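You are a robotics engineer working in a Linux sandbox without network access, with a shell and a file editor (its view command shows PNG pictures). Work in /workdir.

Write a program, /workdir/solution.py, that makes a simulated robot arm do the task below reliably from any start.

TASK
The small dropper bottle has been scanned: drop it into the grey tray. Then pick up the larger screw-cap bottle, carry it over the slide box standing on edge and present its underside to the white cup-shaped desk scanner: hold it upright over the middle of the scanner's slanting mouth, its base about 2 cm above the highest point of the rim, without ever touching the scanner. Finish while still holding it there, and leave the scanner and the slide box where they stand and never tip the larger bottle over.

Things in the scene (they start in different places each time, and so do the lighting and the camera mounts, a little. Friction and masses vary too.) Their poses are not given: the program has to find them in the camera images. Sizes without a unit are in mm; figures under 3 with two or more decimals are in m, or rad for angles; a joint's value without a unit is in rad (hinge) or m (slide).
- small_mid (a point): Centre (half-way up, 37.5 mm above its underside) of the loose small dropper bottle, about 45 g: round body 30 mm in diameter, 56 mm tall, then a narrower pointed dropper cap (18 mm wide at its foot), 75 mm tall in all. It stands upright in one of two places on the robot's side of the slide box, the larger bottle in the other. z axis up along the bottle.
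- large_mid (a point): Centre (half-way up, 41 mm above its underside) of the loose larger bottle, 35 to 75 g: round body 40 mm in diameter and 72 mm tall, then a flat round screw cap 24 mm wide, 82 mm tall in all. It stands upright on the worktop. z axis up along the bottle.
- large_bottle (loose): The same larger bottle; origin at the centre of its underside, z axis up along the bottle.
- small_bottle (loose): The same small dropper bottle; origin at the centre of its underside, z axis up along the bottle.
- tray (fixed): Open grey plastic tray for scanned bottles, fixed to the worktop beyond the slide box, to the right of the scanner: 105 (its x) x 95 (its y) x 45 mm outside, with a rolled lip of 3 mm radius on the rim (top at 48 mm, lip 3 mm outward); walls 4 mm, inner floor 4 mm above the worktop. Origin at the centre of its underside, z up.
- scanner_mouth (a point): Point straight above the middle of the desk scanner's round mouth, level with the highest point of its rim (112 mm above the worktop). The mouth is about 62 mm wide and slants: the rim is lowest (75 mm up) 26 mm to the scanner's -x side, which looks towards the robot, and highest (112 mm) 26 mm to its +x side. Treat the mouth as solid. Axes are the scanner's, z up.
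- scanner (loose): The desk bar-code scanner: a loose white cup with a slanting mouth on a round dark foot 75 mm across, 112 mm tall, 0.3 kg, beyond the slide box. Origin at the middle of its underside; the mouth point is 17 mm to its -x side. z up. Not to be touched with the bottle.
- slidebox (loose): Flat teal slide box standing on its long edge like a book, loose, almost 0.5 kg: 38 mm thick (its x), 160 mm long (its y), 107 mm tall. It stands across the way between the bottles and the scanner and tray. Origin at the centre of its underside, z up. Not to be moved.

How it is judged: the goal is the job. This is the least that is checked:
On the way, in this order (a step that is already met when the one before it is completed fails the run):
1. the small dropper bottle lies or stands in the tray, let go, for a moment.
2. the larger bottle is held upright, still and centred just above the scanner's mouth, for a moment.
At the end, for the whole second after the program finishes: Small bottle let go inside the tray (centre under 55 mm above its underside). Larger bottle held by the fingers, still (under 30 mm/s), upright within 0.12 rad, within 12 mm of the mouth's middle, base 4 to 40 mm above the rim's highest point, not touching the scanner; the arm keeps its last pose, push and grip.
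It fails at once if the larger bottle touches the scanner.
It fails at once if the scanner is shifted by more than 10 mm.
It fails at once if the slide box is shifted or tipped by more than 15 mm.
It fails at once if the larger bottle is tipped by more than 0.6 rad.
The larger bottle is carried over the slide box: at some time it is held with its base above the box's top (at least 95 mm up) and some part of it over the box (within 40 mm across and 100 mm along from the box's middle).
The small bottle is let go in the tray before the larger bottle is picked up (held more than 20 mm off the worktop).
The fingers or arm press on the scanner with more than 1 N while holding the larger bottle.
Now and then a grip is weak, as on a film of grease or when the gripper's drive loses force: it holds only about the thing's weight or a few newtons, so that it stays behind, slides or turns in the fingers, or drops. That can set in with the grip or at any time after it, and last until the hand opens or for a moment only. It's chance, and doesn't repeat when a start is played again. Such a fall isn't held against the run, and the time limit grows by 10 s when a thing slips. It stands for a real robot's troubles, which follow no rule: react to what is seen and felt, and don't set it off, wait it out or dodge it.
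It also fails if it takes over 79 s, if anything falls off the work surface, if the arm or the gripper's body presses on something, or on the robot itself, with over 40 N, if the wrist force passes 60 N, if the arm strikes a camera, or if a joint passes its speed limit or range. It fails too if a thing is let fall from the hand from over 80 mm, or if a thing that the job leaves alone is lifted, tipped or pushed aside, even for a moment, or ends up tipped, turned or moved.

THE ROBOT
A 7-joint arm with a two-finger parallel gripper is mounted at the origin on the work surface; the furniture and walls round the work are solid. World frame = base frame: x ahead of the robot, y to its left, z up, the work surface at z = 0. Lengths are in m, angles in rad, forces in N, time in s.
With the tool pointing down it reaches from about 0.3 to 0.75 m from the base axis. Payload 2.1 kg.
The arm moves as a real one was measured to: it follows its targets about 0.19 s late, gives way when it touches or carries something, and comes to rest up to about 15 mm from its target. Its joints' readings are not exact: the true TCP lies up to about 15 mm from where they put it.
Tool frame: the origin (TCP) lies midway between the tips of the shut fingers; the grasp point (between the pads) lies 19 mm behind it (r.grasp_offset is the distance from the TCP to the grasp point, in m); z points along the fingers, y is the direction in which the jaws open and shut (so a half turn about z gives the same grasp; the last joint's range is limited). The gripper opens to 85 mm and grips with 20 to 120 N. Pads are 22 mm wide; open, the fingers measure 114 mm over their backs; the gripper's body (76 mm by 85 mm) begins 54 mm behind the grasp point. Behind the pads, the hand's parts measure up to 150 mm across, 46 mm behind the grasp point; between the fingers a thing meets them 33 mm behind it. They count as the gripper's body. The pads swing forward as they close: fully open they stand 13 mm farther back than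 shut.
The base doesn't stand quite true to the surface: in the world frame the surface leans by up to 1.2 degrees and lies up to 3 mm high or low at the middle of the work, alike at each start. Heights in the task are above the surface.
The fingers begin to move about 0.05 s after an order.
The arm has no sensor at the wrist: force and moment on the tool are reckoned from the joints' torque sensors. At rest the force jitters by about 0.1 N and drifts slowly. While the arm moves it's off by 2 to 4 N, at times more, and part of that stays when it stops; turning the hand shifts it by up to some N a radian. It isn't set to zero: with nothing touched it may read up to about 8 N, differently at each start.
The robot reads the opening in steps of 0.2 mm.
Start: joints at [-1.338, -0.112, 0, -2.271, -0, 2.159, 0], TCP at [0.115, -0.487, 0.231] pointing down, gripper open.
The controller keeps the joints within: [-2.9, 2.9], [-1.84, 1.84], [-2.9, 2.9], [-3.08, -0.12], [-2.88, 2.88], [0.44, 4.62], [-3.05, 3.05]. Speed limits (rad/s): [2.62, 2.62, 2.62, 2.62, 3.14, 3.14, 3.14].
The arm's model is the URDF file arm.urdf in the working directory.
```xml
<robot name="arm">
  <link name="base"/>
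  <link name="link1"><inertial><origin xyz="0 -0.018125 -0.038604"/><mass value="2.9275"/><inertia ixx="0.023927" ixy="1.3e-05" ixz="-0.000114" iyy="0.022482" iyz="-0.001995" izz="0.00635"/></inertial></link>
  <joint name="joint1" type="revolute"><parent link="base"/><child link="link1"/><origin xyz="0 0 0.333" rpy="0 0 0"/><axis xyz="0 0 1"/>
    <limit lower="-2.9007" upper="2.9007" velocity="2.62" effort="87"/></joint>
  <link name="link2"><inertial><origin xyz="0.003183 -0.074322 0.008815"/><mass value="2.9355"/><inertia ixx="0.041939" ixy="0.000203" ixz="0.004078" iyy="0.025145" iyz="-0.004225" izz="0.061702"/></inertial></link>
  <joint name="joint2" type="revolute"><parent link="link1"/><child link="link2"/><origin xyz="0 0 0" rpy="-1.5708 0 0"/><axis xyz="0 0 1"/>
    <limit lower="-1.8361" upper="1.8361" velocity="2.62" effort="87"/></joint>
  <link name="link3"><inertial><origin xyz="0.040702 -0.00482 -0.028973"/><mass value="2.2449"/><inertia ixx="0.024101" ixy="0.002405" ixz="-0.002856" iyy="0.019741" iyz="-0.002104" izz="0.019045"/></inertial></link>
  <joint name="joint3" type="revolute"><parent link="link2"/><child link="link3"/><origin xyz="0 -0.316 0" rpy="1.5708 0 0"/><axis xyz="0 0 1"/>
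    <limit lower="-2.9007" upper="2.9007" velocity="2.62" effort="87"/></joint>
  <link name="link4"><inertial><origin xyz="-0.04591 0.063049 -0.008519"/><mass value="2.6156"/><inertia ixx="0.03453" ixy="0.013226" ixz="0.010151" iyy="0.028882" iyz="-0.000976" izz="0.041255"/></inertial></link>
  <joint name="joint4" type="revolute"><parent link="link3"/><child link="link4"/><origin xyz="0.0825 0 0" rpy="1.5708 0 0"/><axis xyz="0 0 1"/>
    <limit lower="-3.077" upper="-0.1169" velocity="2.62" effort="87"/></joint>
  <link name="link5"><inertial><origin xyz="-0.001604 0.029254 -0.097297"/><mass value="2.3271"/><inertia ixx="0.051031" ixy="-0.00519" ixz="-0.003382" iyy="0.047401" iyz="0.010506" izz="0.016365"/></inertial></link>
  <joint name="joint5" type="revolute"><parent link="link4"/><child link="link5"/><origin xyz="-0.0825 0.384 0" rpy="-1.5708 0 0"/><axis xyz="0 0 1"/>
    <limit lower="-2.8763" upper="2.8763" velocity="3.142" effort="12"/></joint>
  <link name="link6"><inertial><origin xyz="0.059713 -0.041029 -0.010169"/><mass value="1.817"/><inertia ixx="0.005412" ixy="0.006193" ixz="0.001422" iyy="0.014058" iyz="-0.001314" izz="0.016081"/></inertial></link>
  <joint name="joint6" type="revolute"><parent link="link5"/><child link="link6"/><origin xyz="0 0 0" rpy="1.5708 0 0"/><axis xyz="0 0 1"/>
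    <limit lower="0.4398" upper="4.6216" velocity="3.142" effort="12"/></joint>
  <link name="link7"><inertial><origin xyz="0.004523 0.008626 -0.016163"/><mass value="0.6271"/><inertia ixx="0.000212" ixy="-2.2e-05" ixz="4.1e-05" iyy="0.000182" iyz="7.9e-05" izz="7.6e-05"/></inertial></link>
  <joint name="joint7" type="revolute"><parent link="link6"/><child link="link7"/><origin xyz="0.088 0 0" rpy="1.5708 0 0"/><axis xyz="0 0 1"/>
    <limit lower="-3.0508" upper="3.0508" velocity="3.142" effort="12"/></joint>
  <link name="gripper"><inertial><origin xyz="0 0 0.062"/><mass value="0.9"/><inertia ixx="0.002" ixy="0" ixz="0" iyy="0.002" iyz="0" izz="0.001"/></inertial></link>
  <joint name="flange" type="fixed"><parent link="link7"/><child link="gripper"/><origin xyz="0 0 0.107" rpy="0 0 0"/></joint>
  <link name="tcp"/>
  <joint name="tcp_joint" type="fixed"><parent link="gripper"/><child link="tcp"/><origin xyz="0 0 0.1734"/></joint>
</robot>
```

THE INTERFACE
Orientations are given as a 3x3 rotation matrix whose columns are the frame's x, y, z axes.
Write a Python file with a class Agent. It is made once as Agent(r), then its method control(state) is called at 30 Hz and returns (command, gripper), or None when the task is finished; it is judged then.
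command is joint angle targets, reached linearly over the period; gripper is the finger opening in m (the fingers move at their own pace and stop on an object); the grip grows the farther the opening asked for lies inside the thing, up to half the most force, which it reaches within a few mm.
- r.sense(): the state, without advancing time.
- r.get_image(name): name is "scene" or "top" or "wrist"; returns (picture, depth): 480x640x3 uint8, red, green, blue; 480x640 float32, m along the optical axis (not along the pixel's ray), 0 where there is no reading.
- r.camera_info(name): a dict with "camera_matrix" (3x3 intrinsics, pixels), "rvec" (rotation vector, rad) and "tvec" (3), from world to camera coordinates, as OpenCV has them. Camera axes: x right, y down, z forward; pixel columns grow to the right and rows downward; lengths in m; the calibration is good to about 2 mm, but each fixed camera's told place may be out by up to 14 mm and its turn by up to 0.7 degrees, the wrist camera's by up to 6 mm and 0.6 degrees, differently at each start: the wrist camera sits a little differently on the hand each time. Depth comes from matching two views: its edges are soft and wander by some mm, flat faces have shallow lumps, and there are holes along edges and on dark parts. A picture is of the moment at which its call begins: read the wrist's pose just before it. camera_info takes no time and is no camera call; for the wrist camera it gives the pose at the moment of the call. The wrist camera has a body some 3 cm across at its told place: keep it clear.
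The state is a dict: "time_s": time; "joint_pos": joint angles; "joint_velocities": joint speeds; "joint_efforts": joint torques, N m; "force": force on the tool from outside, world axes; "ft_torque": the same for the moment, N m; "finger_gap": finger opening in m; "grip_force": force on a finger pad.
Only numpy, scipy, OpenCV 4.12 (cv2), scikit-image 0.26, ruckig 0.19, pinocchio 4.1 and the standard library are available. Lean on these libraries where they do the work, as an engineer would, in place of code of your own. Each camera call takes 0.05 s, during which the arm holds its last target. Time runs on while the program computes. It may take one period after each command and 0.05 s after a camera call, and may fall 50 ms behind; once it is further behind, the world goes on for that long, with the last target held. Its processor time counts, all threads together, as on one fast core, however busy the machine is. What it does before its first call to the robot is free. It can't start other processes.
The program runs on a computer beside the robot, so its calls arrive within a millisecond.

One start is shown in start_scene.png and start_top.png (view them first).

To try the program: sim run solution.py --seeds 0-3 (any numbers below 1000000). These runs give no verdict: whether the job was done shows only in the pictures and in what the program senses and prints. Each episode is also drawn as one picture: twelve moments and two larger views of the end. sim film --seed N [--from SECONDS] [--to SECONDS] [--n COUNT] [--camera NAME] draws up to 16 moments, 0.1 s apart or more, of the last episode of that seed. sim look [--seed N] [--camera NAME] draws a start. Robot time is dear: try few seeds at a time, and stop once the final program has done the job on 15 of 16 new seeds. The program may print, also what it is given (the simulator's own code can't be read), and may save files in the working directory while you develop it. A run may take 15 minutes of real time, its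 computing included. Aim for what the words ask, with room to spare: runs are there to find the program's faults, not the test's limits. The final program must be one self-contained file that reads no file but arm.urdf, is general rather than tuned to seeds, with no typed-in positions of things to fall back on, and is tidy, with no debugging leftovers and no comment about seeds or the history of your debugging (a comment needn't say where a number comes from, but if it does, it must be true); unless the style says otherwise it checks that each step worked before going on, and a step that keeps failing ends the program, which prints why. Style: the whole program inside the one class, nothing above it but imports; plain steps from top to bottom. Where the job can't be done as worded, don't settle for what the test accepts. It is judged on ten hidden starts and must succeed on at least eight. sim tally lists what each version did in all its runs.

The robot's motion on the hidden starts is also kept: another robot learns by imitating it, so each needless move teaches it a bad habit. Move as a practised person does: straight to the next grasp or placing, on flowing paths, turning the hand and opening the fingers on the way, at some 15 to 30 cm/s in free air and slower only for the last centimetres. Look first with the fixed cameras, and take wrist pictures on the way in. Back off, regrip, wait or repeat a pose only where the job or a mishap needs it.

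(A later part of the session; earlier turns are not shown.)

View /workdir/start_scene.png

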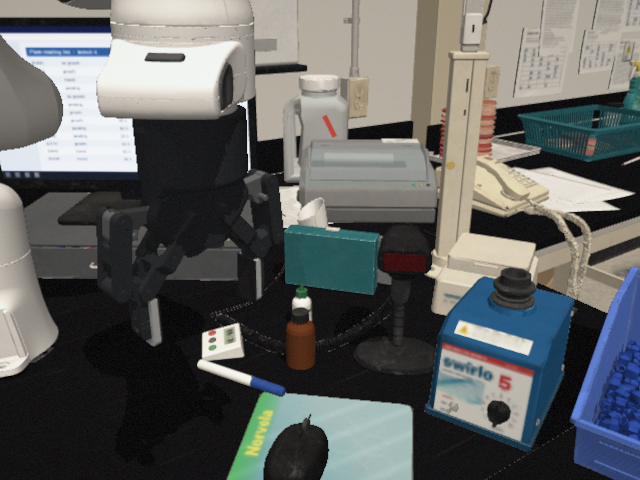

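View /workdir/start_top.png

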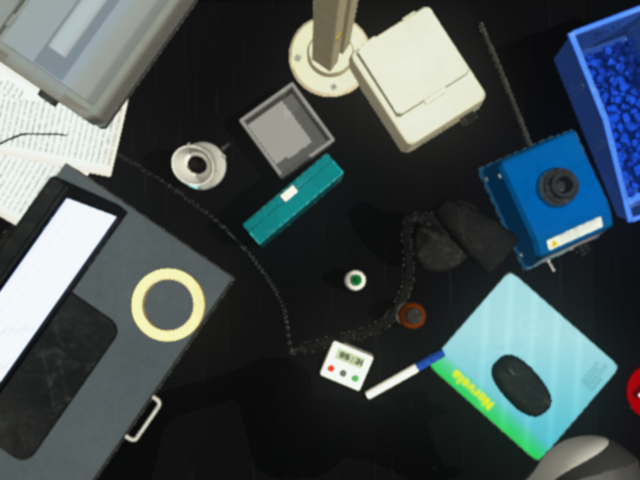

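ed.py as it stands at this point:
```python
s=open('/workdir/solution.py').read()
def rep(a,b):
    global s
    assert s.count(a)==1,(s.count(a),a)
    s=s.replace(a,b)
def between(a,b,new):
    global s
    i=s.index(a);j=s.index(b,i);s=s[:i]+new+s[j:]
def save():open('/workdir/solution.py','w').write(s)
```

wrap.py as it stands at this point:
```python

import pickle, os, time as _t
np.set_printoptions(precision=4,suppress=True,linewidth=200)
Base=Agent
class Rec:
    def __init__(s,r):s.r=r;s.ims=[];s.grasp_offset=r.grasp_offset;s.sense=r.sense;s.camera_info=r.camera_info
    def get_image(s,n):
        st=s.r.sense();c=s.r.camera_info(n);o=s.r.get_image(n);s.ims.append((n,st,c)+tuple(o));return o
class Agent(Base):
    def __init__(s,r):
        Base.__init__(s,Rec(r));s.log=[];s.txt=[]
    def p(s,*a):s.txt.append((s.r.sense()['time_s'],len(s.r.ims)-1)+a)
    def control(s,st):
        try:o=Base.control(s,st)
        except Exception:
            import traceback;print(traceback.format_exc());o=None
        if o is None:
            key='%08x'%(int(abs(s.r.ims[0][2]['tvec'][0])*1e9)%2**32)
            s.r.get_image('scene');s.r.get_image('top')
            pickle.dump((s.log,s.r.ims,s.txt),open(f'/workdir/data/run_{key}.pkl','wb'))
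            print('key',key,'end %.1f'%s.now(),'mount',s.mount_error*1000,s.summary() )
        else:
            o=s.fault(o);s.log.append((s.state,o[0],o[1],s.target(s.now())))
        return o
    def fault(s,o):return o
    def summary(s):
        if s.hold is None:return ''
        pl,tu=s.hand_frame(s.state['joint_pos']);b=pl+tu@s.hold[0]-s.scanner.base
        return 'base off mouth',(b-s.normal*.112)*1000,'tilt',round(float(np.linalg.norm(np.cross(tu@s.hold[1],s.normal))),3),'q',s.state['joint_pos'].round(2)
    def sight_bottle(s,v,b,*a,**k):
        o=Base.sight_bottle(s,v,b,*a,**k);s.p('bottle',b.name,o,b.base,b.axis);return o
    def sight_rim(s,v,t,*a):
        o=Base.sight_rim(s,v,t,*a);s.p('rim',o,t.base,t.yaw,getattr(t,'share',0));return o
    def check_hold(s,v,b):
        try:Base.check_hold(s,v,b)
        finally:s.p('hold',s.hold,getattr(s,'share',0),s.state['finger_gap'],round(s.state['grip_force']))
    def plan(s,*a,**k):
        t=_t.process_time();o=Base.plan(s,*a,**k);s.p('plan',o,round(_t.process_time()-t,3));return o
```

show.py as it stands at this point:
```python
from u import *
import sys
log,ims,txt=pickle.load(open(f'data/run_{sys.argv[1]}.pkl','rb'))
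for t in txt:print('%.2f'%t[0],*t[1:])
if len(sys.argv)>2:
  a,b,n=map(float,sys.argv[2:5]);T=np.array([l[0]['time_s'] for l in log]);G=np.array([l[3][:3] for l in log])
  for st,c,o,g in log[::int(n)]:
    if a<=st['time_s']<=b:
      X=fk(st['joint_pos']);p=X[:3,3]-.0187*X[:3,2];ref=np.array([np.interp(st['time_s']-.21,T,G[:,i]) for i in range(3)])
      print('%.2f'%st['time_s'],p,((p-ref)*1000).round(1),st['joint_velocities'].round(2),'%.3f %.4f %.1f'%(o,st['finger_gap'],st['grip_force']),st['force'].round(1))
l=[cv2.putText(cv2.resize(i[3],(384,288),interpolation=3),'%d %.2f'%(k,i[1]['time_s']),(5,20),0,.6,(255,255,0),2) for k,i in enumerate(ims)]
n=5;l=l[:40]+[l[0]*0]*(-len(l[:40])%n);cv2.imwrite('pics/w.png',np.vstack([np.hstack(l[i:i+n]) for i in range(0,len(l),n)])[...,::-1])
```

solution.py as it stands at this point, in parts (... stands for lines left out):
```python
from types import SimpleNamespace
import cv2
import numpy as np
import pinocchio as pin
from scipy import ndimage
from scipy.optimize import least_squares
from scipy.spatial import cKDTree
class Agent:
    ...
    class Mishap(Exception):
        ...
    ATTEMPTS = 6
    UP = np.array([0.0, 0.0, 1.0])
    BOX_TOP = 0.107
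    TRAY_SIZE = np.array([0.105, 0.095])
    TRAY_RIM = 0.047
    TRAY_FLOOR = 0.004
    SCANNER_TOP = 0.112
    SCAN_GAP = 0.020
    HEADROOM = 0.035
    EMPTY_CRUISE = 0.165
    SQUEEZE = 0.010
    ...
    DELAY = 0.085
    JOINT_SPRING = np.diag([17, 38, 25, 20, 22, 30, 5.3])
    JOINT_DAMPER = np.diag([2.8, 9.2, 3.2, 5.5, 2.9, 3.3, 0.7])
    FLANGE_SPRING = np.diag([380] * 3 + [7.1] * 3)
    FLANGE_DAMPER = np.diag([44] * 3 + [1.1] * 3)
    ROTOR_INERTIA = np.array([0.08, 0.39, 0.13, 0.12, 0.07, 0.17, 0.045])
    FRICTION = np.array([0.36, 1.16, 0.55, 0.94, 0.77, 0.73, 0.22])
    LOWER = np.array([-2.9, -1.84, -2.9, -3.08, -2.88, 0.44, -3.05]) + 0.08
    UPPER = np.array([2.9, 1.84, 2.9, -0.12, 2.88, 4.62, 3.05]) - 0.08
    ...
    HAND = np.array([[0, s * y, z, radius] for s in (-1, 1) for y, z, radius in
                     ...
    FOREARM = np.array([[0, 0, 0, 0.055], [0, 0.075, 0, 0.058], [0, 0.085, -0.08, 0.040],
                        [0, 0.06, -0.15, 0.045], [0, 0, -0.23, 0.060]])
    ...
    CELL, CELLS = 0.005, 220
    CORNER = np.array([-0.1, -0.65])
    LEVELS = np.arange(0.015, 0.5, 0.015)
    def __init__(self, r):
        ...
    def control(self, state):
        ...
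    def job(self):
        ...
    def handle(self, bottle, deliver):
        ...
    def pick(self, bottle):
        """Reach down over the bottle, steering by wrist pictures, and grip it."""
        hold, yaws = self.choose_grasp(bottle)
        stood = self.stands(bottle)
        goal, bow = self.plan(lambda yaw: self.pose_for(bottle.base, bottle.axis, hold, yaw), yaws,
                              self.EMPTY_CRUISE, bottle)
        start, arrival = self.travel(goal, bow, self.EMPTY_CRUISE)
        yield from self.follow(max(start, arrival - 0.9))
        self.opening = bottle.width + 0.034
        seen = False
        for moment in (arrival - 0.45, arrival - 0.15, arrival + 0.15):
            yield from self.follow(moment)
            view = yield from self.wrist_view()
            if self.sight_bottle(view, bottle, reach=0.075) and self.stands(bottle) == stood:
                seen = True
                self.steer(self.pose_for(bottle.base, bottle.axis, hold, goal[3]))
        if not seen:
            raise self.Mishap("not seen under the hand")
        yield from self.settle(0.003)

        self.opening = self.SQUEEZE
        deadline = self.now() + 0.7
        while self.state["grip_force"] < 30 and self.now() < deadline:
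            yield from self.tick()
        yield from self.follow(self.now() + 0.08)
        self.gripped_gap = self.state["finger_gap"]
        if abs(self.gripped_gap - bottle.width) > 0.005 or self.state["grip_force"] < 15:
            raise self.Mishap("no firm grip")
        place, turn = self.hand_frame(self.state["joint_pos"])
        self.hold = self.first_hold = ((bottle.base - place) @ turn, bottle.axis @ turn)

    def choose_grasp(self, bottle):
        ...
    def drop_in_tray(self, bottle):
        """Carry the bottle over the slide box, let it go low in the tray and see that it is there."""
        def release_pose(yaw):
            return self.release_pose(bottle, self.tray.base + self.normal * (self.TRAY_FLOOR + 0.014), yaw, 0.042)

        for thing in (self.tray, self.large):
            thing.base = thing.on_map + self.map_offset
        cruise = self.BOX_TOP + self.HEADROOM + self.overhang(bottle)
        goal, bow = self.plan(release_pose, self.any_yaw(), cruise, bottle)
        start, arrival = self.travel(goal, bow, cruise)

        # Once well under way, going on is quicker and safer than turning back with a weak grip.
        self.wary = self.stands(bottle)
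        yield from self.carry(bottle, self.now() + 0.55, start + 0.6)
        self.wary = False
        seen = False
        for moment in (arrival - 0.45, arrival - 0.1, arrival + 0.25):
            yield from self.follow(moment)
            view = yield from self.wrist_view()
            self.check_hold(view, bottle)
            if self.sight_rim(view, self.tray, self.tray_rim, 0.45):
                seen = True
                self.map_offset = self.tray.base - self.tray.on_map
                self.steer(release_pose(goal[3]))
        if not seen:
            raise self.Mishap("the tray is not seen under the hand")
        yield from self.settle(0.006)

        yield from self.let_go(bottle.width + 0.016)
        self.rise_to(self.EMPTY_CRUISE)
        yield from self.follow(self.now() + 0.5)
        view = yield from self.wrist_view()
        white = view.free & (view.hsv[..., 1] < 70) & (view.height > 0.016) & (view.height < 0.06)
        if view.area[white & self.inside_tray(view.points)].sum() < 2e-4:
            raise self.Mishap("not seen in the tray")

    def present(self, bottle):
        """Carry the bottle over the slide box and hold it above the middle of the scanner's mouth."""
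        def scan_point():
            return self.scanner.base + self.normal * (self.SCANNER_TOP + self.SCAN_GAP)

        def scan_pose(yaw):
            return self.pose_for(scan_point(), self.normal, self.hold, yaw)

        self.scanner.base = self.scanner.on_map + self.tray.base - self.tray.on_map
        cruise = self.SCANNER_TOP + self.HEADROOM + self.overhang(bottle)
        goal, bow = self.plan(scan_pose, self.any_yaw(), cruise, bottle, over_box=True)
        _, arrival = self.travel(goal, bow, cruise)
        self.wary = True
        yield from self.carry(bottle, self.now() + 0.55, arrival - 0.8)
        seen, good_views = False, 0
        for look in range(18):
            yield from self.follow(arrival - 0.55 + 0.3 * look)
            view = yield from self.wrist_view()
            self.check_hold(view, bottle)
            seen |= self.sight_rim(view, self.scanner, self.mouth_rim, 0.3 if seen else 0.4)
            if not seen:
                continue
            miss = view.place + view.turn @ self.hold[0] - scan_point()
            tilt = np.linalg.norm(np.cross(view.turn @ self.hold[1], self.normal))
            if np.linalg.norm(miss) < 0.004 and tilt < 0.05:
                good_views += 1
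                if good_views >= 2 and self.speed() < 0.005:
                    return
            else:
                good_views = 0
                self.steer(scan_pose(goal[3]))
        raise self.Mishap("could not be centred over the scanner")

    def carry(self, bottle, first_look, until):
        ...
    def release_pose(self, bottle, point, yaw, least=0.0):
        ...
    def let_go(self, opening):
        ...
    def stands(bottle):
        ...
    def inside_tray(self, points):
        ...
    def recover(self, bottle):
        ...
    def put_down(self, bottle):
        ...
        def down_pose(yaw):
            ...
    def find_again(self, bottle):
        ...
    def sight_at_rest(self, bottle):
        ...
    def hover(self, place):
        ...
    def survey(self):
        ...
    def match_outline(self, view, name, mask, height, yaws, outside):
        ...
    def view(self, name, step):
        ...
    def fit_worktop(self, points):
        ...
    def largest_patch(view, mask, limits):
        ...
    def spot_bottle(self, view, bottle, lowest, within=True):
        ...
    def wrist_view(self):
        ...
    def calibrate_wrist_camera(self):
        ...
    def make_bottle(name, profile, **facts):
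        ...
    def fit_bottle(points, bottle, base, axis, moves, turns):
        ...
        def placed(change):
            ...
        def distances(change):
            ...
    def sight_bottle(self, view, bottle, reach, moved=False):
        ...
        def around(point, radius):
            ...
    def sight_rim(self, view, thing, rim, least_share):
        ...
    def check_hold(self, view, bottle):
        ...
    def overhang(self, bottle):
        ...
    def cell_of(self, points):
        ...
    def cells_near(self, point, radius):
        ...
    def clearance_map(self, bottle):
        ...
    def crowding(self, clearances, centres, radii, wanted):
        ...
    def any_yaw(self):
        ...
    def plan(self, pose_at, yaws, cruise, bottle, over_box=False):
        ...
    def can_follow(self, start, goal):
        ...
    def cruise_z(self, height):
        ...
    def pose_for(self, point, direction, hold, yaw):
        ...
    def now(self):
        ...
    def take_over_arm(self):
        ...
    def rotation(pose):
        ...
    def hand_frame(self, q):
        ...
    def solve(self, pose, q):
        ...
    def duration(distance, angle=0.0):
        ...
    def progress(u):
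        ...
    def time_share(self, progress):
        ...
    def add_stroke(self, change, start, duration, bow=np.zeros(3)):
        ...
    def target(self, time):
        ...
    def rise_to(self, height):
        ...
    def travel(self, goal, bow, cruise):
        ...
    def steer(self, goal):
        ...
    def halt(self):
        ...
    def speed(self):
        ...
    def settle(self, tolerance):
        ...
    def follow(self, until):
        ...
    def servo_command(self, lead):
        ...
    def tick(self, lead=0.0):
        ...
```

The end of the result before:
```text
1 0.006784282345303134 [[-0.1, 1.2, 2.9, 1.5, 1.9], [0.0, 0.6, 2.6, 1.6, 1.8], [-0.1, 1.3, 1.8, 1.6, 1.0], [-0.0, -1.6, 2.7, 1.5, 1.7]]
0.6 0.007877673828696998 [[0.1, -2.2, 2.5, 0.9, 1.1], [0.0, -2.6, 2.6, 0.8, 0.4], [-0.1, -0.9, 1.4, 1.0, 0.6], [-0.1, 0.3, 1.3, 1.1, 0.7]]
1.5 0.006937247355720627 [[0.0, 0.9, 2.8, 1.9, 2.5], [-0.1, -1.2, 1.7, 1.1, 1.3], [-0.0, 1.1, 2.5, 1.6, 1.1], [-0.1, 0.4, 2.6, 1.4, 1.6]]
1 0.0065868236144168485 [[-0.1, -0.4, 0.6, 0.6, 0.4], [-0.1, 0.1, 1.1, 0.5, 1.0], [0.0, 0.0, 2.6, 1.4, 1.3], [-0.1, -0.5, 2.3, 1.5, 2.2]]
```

```bash
cd /workdir; rm data/run_*; cat > e3.py <<'E'
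from ed import rep,between,save
rep("(arrival - 0.45, arrival - 0.15, arrival + 0.15)","(arrival - 0.6, arrival - 0.3, arrival)")
rep("(arrival - 0.45, arrival - 0.1, arrival + 0.25)","(arrival - 0.6, arrival - 0.25, arrival + 0.1)")
rep("arrival - 0.55 + 0.3 * look","arrival - 0.65 + 0.3 * look")
rep("self.now() + 0.55, start + 0.6","self.now() + 0.45, start + 0.5")
rep("self.now() + 0.55, arrival - 0.8","self.now() + 0.45, arrival - 0.85")
save()
E
python e3.py
python - <<'E'
s=open('wrap.py').read()
s=s.replace("pickle.dump((s.log,s.r.ims,s.txt),open(f'/workdir/data/run_{key}.pkl','wb'))","""pickle.dump((s.log,len(s.r.ims),s.txt),open(f'/workdir/data/run_{key}.pkl','wb'))
            for k in range(0,len(s.r.ims),25):pickle.dump(s.r.ims[k:k+25],open(f'/workdir/data/im_{key}_{k}.pkl','wb'))""")
open('wrap.py','w').write(s)
s=open('show.py').read()
s=s.replace("pickle.load(open(f'data/run_{sys.argv[1]}.pkl','rb'))","load(sys.argv[1])").replace('-.21','-.085')
open('show.py','w').write(s)
open('u.py','a').write('''
def load(key):
    log,n,txt=pickle.load(open(f'data/run_{key}.pkl','rb'))
    return log,sum([pickle.load(open(f'data/im_{key}_{k}.pkl','rb')) for k in range(0,n,25)],[]),txt
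''')
E
df -h . | tail -1; cat solution.py wrap.py > dev.py; sim run dev.py --seeds 0; python show.py 066018e8 0 30 4
```

View /workdir/pics/w.png

```text
/dev/vda        252G  2.2G   80G   3% /
seed 0: ran (13.69 s, 0.06 s of it while the program computed)
  peaks (forces smoothed over 0.04 s; joint_speed as a share of its limit): {'wrist_N': 7.84, 'joint_speed': 0.48}
  printed:
    key 066018e8 end 12.2 mount [ 3.519  -1.8687 -3.4761] ('base off mouth', array([-0.9363, -1.6247, 19.6704]), 'tilt', 0.01, 'q', array([-1.09,  0.45,  1.2 , -2.08, -0.39,  2.25,  1.91]))
seed 0 drawn, picture: /workdir/pics/film_9_0.png
1 run
0.10 1 plan (array([ 0.3643, -0.2839,  0.047 , -1.3379,  0.    ,  0.    ,  0.    ,  0.    ]), array([-0.,  0.,  0.])) 0.02
1.52 2 bottle dropper bottle True [ 0.3573 -0.2989  0.0023] [-0.0094  0.0372  0.9993]
1.80 3 bottle dropper bottle True [ 0.3596 -0.299   0.0032] [-0.0118  0.0363  0.9993]
2.12 4 bottle dropper bottle True [ 0.3611 -0.2962  0.003 ] [-0.0126  0.0347  0.9993]
2.92 4 plan (array([ 0.6299, -0.088 ,  0.0693, -1.5997,  0.0136,  0.0343, -0.    ,  0.    ]), array([-0.,  0.,  0.])) 0.019
3.47 5 hold (array([-0.0035,  0.0004,  0.0495]), array([ 0.0045, -0.0028, -1.    ])) 0.9948453608247423 0.0284 59
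3.85 6 hold (array([-0.0035,  0.0004,  0.0494]), array([ 0.0057, -0.0028, -1.    ])) 1.0 0.0284 59
4.90 7 hold (array([-0.0035,  0.0004,  0.0496]), array([ 0.005 , -0.0028, -1.    ])) 1.0 0.0284 59
4.90 7 rim True [ 0.6301 -0.0888  0.0046] 0.6930382858376184 1.0
5.25 8 hold (array([-0.0035,  0.0004,  0.0496]), array([ 0.0058, -0.0028, -1.    ])) 1.0 0.0284 59
5.25 8 rim True [ 0.6311 -0.0908  0.0053] 0.7330382858376184 0.8333333333333334
5.60 9 hold (array([-0.0033,  0.0004,  0.0495]), array([ 0.0048, -0.0028, -1.    ])) 1.0 0.0284 59
5.60 9 rim True [ 0.6301 -0.0878  0.0054] 0.6930382858376184 0.7222222222222222
6.72 10 plan (array([ 0.4059, -0.2061,  0.06  , -1.5997,  0.    , -0.15  ,  0.    ,  0.    ]), array([ 0., -0.,  0.])) 0.02
7.80 11 bottle larger bottle True [ 0.406  -0.2118  0.0031] [-0.0179  0.0336  0.9993]
8.12 12 bottle larger bottle True [ 0.4044 -0.2112  0.0022] [-0.0157  0.0341  0.9993]
8.40 13 bottle larger bottle True [ 0.4038 -0.21    0.0019] [-0.0154  0.0335  0.9993]
9.20 13 plan (array([ 0.5824,  0.0441,  0.1958, -1.5997,  0.0192, -0.1146, -0.0025,  1.2   ]), array([-0.,  0.,  0.])) 0.052
9.75 14 hold (array([0.006 , 0.0005, 0.0578]), array([-0.1477, -0.003 , -0.989 ])) 0.9973684210526316 0.0386 60
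10.13 15 hold (array([0.006 , 0.0001, 0.0578]), array([-0.1474, -0.003 , -0.9891])) 1.0 0.0386 60
10.55 16 hold (array([0.0063, 0.0005, 0.0578]), array([-0.1536, -0.003 , -0.9881])) 1.0 0.0386 60
11.03 17 hold (array([0.0061, 0.0003, 0.0579]), array([-0.1487, -0.003 , -0.9889])) 1.0 0.0386 60
11.03 17 rim True [0.5821 0.0432 0.0002] 5.799586531581287 1.0
11.35 18 hold (array([0.0062, 0.0004, 0.0579]), array([-0.1494, -0.003 , -0.9888])) 1.0 0.0386 60
11.35 18 rim True [0.5841 0.0432 0.0001] 5.839586531581287 0.75
11.63 19 hold (array([0.0062, 0.0003, 0.0578]), array([-0.15  , -0.003 , -0.9887])) 1.0 0.0386 60
11.63 19 rim True [ 0.5851  0.0442 -0.0002] 5.7795865315812875 0.5833333333333334
11.95 20 hold (array([0.0058, 0.0003, 0.058 ]), array([-0.1433, -0.003 , -0.9897])) 1.0 0.0386 60
11.95 20 rim True [ 0.5851  0.0442 -0.0004] 5.7395865315812875 0.5833333333333334
12.23 21 hold (array([0.0058, 0.0003, 0.058 ]), array([-0.1409, -0.003 , -0.99  ])) 0.9973474801061007 0.0386 60
12.23 21 rim True [ 0.5851  0.0452 -0.0005] 5.799586531581287 0.5833333333333334
0.10 [ 0.1154 -0.4867  0.2505] [-0. -0.  0.] [ 0.  0.  0.  0. -0.  0.  0.] 0.085 0.0854 0.0 [ 2.5  2.6 -4.4]
0.23 [ 0.1154 -0.4866  0.2505] [-0. -0. -0.] [ 0. -0. -0. -0. -0.  0. -0.] 0.085 0.0854 0.0 [ 2.3  2.6 -4.5]
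0.37 [ 0.1172 -0.4858  0.2501] [-0.1 -0.7 -0.4] [ 0.07 -0.01  0.   -0.04 -0.    0.    0.07] 0.085 0.0854 0.0 [ 1.3  1.4 -4.1]
0.50 [ 0.1243 -0.4798  0.2486] [ 0.2 -0.2 -1.9] [ 0.18 -0.1   0.   -0.13  0.   -0.    0.19] 0.085 0.0854 0.0 [ 1.1  0.8 -5.5]
0.63 [ 0.1382 -0.4684  0.2483] [ 0.8  0.3 -2.2] [ 0.31 -0.19  0.   -0.21  0.    0.03  0.31] 0.085 0.0854 0.0 [ 1.5  1.3 -5.5]
0.77 [ 0.1587 -0.4522  0.2491] [ 1.1  0.  -1.4] [ 0.44 -0.25  0.   -0.25 -0.    0.02  0.44] 0.085 0.0854 0.0 [ 0.9  2.9 -5.4]
0.90 [ 0.1845 -0.4304  0.2498] [ 0.8  0.5 -0.7] [ 0.56 -0.25  0.   -0.25  0.   -0.    0.56] 0.085 0.0854 0.0 [ 1.6  2.8 -4.9]
1.03 [ 0.2145 -0.4052  0.2499] [ 0.4  1.  -0.6] [ 0.66 -0.19  0.   -0.19 -0.    0.    0.65] 0.085 0.0854 0.0 [ 2.3  3.  -4.6]
1.17 [ 0.2468 -0.3787  0.2499] [ 0.3  1.2 -0.6] [ 0.69 -0.1   0.   -0.1   0.   -0.    0.69] 0.064 0.0854 0.0 [ 1.3  2.7 -5. ]
1.30 [ 0.2787 -0.3529  0.25  ] [ 0.3  1.  -0.5] [ 0.66 -0.01  0.   -0.01  0.   -0.    0.66] 0.064 0.0710 0.0 [ 1.1  2.3 -3.4]
1.43 [ 0.3079 -0.3301  0.2486] [0.7 0.3 1. ] [ 0.57  0.1   0.   -0.01  0.    0.14  0.57] 0.064 0.0640 0.0 [ 1.7  4.1 -4.1]
1.62 [ 0.3388 -0.3047  0.2298] [0.3 0.2 0.8] [ 0.36  0.3   0.   -0.13 -0.    0.4   0.37] 0.064 0.0640 0.0 [ 2.8  3.6 -3.9]
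1.80 [ 0.3544 -0.2931  0.1913] [-0.6  0.4 -0.5] [ 0.1   0.45  0.   -0.27 -0.12  0.82  0.19] 0.064 0.0640 0.0 [ 3.5  3.7 -4.8]
1.93 [ 0.3557 -0.2944  0.1559] [-1.7  0.4 -1.4] [ 0.    0.55 -0.01 -0.23 -0.14  0.85  0.11] 0.064 0.0640 0.0 [ 2.9  3.8 -5. ]
2.12 [ 0.3574 -0.2961  0.1088] [-0.5  1.1 -0.2] [ 0.    0.62  0.   -0.05 -0.03  0.7   0.04] 0.064 0.0640 0.0 [ 1.   3.8 -6.9]
2.25 [ 0.3592 -0.2966  0.0802] [0.3 0.7 0.1] [ 0.    0.49  0.    0.   -0.03  0.52  0.03] 0.064 0.0640 0.0 [ 0.6  3.8 -6. ]
2.38 [ 0.3599 -0.2964  0.0611] [0.4 0.1 0.5] [ 0.    0.29  0.   -0.   -0.02  0.3   0.03] 0.064 0.0640 0.0 [ 0.9  3.5 -7.4]
2.52 [ 0.36   -0.2961  0.0522] [-0.2 -1.   0.7] [ 0.    0.08 -0.   -0.    0.    0.09  0.  ] 0.010 0.0640 0.0 [ 1.6  3.  -6.8]
2.65 [ 0.3601 -0.2961  0.051 ] [-0.4 -1.5  1.1] [-0.  0.  0. -0.  0. -0.  0.] 0.010 0.0534 0.0 [ 2.3  2.9 -5.8]
2.78 [ 0.3601 -0.296   0.051 ] [-0.4 -1.5  1. ] [ 0. -0. -0.  0. -0. -0. -0.] 0.010 0.0332 0.0 [ 2.3  3.  -5.9]
2.92 [ 0.3604 -0.296   0.0513] [-0.  -1.5  1.3] [ 0.    0.   -0.    0.   -0.01  0.01 -0.  ] 0.010 0.0284 59.2 [ 1.3  3.  -2.1]
3.05 [ 0.3604 -0.296   0.0513] [-0.  -1.5  1.2] [-0.  0. -0.  0. -0.  0.  0.] 0.010 0.0284 59.2 [ 2.1  2.8 -4.4]
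3.18 [ 0.3603 -0.2956  0.0534] [-0.1 -1.1 -1.6] [ 0.01 -0.13  0.   -0.   -0.   -0.16  0.  ] 0.010 0.0284 59.1 [ 2.3  2.4 -8. ]
3.32 [ 0.3606 -0.2952  0.0666] [ 0.1 -0.6 -4.2] [ 0.02 -0.42 -0.    0.   -0.   -0.42  0.  ] 0.010 0.0284 59.1 [ 1.5  3.  -7.7]
3.50 [ 0.3603 -0.2953  0.1058] [-0.2 -0.8 -3.2] [ 0.01 -0.66  0.    0.08  0.04 -0.75 -0.01] 0.010 0.0284 59.1 [-0.1  4.8 -6.7]
3.63 [ 0.3611 -0.2953  0.1404] [-0.2 -1.4 -0.6] [ 0.05 -0.55  0.    0.15  0.05 -0.69 -0.  ] 0.010 0.0284 59.1 [ 1.2  1.6 -7.8]
3.77 [ 0.3655 -0.2913  0.1694] [-0.4 -0.9  0.6] [ 0.15 -0.32  0.    0.2   0.03 -0.53  0.17] 0.010 0.0284 59.1 [ 0.8  2.3 -6.4]
3.95 [ 0.3819 -0.2777  0.1904] [-0.4  0.2  0.3] [ 0.32  0.02  0.    0.19 -0.   -0.19  0.41] 0.010 0.0284 59.1 [-0.3  2.3 -5.2]
4.08 [ 0.401  -0.2616  0.1929] [-1.3  0.9 -0.4] [ 0.44  0.22  0.    0.24 -0.   -0.05  0.61] 0.010 0.0284 59.1 [ 0.6  3.3 -5.7]
4.22 [ 0.4273 -0.241   0.1924] [-1.2  1.5 -0.9] [ 0.52  0.31  0.    0.37  0.   -0.07  0.72] 0.010 0.0284 59.1 [ 2.6  3.4 -6. ]
4.35 [ 0.4587 -0.2171  0.193 ] [-0.5  1.8 -0.4] [ 0.54  0.39  0.    0.5  -0.   -0.11  0.78] 0.010 0.0284 59.1 [ 0.7  1.4 -8.5]
4.48 [ 0.4924 -0.1915  0.1936] [0.  1.9 0.3] [ 0.51  0.46  0.    0.59 -0.   -0.14  0.76] 0.010 0.0284 59.1 [ 2.1  3.  -4.8]
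4.62 [ 0.5259 -0.1663  0.1938] [0.  1.5 0.5] [ 0.45  0.49  0.    0.65 -0.02 -0.17  0.7 ] 0.010 0.0284 59.1 [ 0.7  2.5 -5.6]
4.75 [ 0.5572 -0.1429  0.1937] [-0.   0.8  0.4] [ 0.37  0.48  0.    0.66 -0.   -0.19  0.59] 0.010 0.0284 59.1 [ 2.9  2.  -6.3]
4.93 [ 0.5931 -0.1161  0.1935] [0.5 0.4 0.2] [ 0.26  0.4   0.    0.58 -0.   -0.19  0.44] 0.010 0.0284 59.1 [ 3.3  3.4 -7. ]
5.07 [ 0.6116 -0.1024  0.1933] [ 0.2 -0.2  0.3] [ 0.16  0.28 -0.    0.39 -0.   -0.1   0.27] 0.010 0.0284 59.1 [ 3.8  2.2 -5.5]
5.25 [ 0.6249 -0.0931  0.1835] [-0.5 -1.   1.1] [ 0.05  0.23 -0.    0.02 -0.02  0.24  0.12] 0.010 0.0284 59.1 [ 2.9  1.1 -3.3]
5.38 [ 0.6279 -0.0915  0.1619] [-0.7 -1.4  1.1] [ 0.01  0.31  0.   -0.09 -0.01  0.4   0.04] 0.010 0.0284 59.1 [ 3.9  3.6 -3.3]
5.52 [ 0.6286 -0.091   0.1315] [-0.7 -0.7 -0.1] [-0.    0.38 -0.   -0.1  -0.01  0.48  0.  ] 0.010 0.0284 59.1 [ 4.   1.4 -5.5]
5.70 [ 0.6292 -0.0908  0.0922] [-0.7  0.7 -2.2] [-0.    0.3  -0.   -0.01 -0.02  0.31  0.03] 0.010 0.0284 59.1 [ 3.7  1.5 -7.5]
5.83 [ 0.6297 -0.0906  0.0767] [-0.   0.5 -1.5] [ 0.    0.11  0.   -0.01  0.    0.15  0.01] 0.010 0.0284 59.1 [ 3.8  3.2 -7.1]
5.97 [ 0.6298 -0.0904  0.0734] [ 0.6 -0.9  0.3] [-0.   -0.   -0.   -0.    0.    0.03  0.  ] 0.046 0.0284 59.1 [ 4.1  2.4 -5.6]
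6.10 [ 0.63   -0.0904  0.0735] [ 1.1 -1.8  0.5] [-0. -0.  0. -0. -0.  0.  0.] 0.046 0.0392 0.0 [ 4.2  3.1 -5.3]
6.23 [ 0.6297 -0.0902  0.0732] [ 0.8 -1.6  0.2] [ 0.01 -0.    0.   -0.01 -0.   -0.    0.  ] 0.046 0.0460 0.0 [ 4.3  2.5 -5.5]
6.37 [ 0.63   -0.0897  0.0754] [ 1.2 -1.1 -1.2] [ 0.01 -0.09 -0.   -0.01 -0.   -0.07 -0.  ] 0.046 0.0460 0.0 [ 4.7  2.8 -7.2]
6.50 [ 0.6299 -0.0893  0.0887] [ 1.  -0.7 -2.3] [ 0.01 -0.28  0.   -0.   -0.   -0.28  0.  ] 0.046 0.0460 0.0 [ 3.7  2.5 -6.8]
6.63 [ 0.6292 -0.0893  0.114 ] [ 0.3 -0.7 -1.3] [ 0.   -0.38  0.    0.04 -0.   -0.41 -0.  ] 0.046 0.0460 0.0 [ 3.3  3.2 -6.2]
6.82 [ 0.6288 -0.0897  0.1525] [-0.  -1.1  2.1] [ 0.   -0.26  0.    0.09 -0.   -0.33  0.  ] 0.046 0.0460 0.0 [ 2.3  3.2 -6. ]
6.95 [ 0.6274 -0.0898  0.1684] [ 0.2 -0.4  2.4] [-0.01 -0.13  0.   -0.01  0.02 -0.15 -0.04] 0.046 0.0460 0.0 [ 3.1  3.6 -4.4]
7.08 [ 0.6202 -0.0915  0.1706] [0.6 2.  0.3] [-0.1  -0.17 -0.   -0.3   0.11  0.07 -0.17] 0.046 0.0460 0.0 [ 4.1  4.2 -5.4]
7.22 [ 0.6038 -0.1     0.168 ] [ 0.5  2.1 -2.4] [-0.23 -0.34 -0.   -0.53  0.18  0.15 -0.34] 0.046 0.0460 0.0 [ 5.2  5.4 -5.7]
7.35 [ 0.5788 -0.1149  0.1677] [ 0.2  0.2 -2.6] [-0.34 -0.49 -0.   -0.68  0.25  0.14 -0.49] 0.046 0.0460 0.0 [ 5.3  2.4 -5.8]
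7.48 [ 0.5469 -0.1324  0.169 ] [-0.5 -0.9 -1.3] [-0.4  -0.55 -0.   -0.72  0.28  0.09 -0.6 ] 0.074 0.0474 0.0 [ 6.3  2.3 -5.5]
7.62 [ 0.512 -0.15   0.17 ] [-0.9 -0.3 -0.4] [-0.45 -0.52 -0.   -0.66  0.27  0.03 -0.64] 0.074 0.0664 0.0 [ 5.9  3.8 -5.2]
7.80 [ 0.4664 -0.1733  0.1698] [-0.7  0.6 -0.5] [-0.46 -0.38  0.   -0.48  0.21 -0.04 -0.61] 0.074 0.0740 0.0 [ 4.8  3.8 -4.9]
7.93 [ 0.439  -0.1882  0.1692] [-0.7  0.2 -1.1] [-0.37 -0.27 -0.   -0.31  0.12 -0.06 -0.46] 0.074 0.0740 0.0 [ 5.2  3.  -5.3]
8.12 [ 0.4146 -0.2029  0.1669] [ 0.   0.2 -0.1] [-0.19 -0.1   0.   -0.27 -0.    0.26 -0.23] 0.074 0.0740 0.0 [ 4.4  3.1 -2.6]
8.25 [ 0.4059 -0.208   0.1545] [-0.7  0.8  1.8] [-0.04  0.18  0.   -0.22  0.06  0.43 -0.14] 0.074 0.0740 0.0 [ 2.4  1.7 -1.4]
8.43 [ 0.4033 -0.2089  0.1191] [-0.9  0.7  2.2] [ 0.01  0.54 -0.   -0.11  0.17  0.67 -0.18] 0.074 0.0740 0.0 [ 3.1  2.  -2.4]
8.57 [ 0.4019 -0.2097  0.0892] [-1.6 -0.5  0.5] [ 0.03  0.51  0.   -0.02  0.15  0.52 -0.15] 0.074 0.0740 0.0 [ 3.8  3.1 -3.8]
8.70 [ 0.4025 -0.2094  0.0681] [-0.8 -0.7 -0.2] [ 0.05  0.3   0.   -0.    0.11  0.31 -0.09] 0.074 0.0740 0.0 [ 3.1  2.5 -4.5]
8.83 [ 0.4034 -0.2084  0.0599] [ 0.4 -0.3  0.2] [ 0.02  0.05  0.    0.    0.02  0.06 -0.  ] 0.010 0.0740 0.0 [ 3.6  2.9 -4.6]
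8.97 [ 0.4037 -0.2083  0.0596] [ 0.7 -0.3  0.7] [-0. -0.  0.  0. -0.  0. -0.] 0.010 0.0586 0.0 [ 3.7  2.7 -3.7]
9.10 [ 0.4037 -0.2084  0.0597] [ 0.7 -0.3  0.8] [-0.   -0.06 -0.01  0.02 -0.01 -0.06  0.  ] 0.010 0.0388 53.2 [-5.9  4.3 28.7]
9.23 [ 0.4041 -0.2085  0.0604] [ 1.1 -0.5  1.5] [-0.  0. -0. -0.  0.  0.  0.] 0.010 0.0386 60.1 [ 3.5  2.7 -4.2]
9.37 [ 0.404  -0.2085  0.0602] [ 1.  -0.4  0.8] [-0.   -0.01  0.   -0.   -0.   -0.01 -0.  ] 0.010 0.0386 60.1 [ 4.2  2.6 -4.4]
9.50 [ 0.404  -0.2077  0.0643] [ 1.1  0.4 -2.2] [-0.   -0.19  0.    0.   -0.03 -0.21  0.03] 0.010 0.0386 60.1 [ 4.1  2.2 -7.1]
9.63 [ 0.4043 -0.2068  0.081 ] [ 1.3  1.2 -3.9] [-0.03 -0.46 -0.   -0.   -0.17 -0.45  0.16] 0.010 0.0386 60.2 [ 3.2  2.2 -6.6]
9.82 [ 0.4036 -0.2072  0.1235] [ 0.7  0.9 -1.9] [-0.05 -0.62  0.    0.11 -0.16 -0.68  0.16] 0.010 0.0386 60.2 [ 4.7  2.  -4.1]
9.95 [ 0.404  -0.2072  0.1582] [ 0.4 -0.   0.2] [-0.1  -0.5   0.1   0.18 -0.1  -0.66  0.16] 0.010 0.0386 60.2 [ 3.3  0.7 -3.3]
10.13 [ 0.4094 -0.1982  0.1944] [-0.4  0.1  0.7] [-0.2  -0.21  0.41  0.18 -0.   -0.38  0.24] 0.010 0.0386 60.2 [ 4.3  2.8 -3.4]
10.27 [ 0.4194 -0.1836  0.2067] [-0.9  0.  -0. ] [-0.29 -0.01  0.63  0.14  0.12 -0.12  0.28] 0.010 0.0386 60.2 [ 3.3  0.2 -4.3]
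10.40 [ 0.4341 -0.1614  0.2091] [-1.8  0.2 -0.7] [-0.43  0.11  0.9   0.14  0.17 -0.    0.36] 0.010 0.0386 60.2 [ 3.1  2.1 -4.3]
10.58 [ 0.4624 -0.1215  0.2097] [-2.   0.2 -0.2] [-0.64  0.22  1.25  0.31  0.06  0.05  0.58] 0.010 0.0386 60.2 [ 2.9  1.7 -4.4]
10.72 [ 0.4863 -0.0886  0.2107] [-1.6  0.1  0.8] [-0.61  0.31  1.19  0.36 -0.07  0.05  0.64] 0.010 0.0386 60.2 [ 3.   1.5 -2.5]
10.85 [ 0.5103 -0.0551  0.2111] [-1.6 -0.1  1.3] [-0.63  0.47  1.19  0.43 -0.39  0.05  0.82] 0.010 0.0386 60.2 [ 2.9  3.1 -3.4]
11.03 [ 0.5407 -0.0134  0.2114] [-1.2 -0.7  1.5] [-0.49  0.71  1.    0.46 -0.85  0.    1.  ] 0.010 0.0386 60.2 [ 3.4  2.4 -6. ]
11.17 [0.5594 0.0111 0.2113] [ 0.1 -0.8  1.5] [-0.31  0.79  0.73  0.39 -0.99 -0.07  0.95] 0.010 0.0386 60.2 [ 2.6  1.8 -6.2]
11.35 [0.5734 0.0333 0.2078] [ 0.1 -2.2  0.5] [-0.11  0.56  0.39  0.13 -0.71 -0.03  0.64] 0.010 0.0386 60.2 [ 1.7  2.7 -6. ]
11.48 [0.5764 0.0432 0.2041] [-0.5 -1.1 -0.8] [-0.03  0.25  0.15  0.03 -0.3  -0.    0.28] 0.010 0.0386 60.2 [ 2.5  2.5 -6.4]
11.67 [0.5781 0.0465 0.2018] [-0.7 -0.2 -0.5] [ 0.    0.15  0.01  0.01 -0.19 -0.    0.13] 0.010 0.0386 60.2 [ 2.8  2.6 -4.6]
11.80 [0.5786 0.046  0.1962] [-1.  -0.7 -0.3] [ 0.    0.22  0.01  0.   -0.27  0.04  0.16] 0.010 0.0386 60.2 [ 4.2  3.  -4.9]
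11.98 [0.58   0.0454 0.1896] [-0.2 -1.7 -0.8] [ 0.    0.06  0.    0.   -0.06  0.02  0.03] 0.010 0.0386 60.2 [ 4.9  2.6 -5.5]
12.12 [0.5802 0.0456 0.1893] [-0.3 -1.8 -0.6] [-0.    0.    0.01  0.    0.    0.   -0.  ] 0.010 0.0386 60.2 [ 4.8  2.6 -5.4]
```

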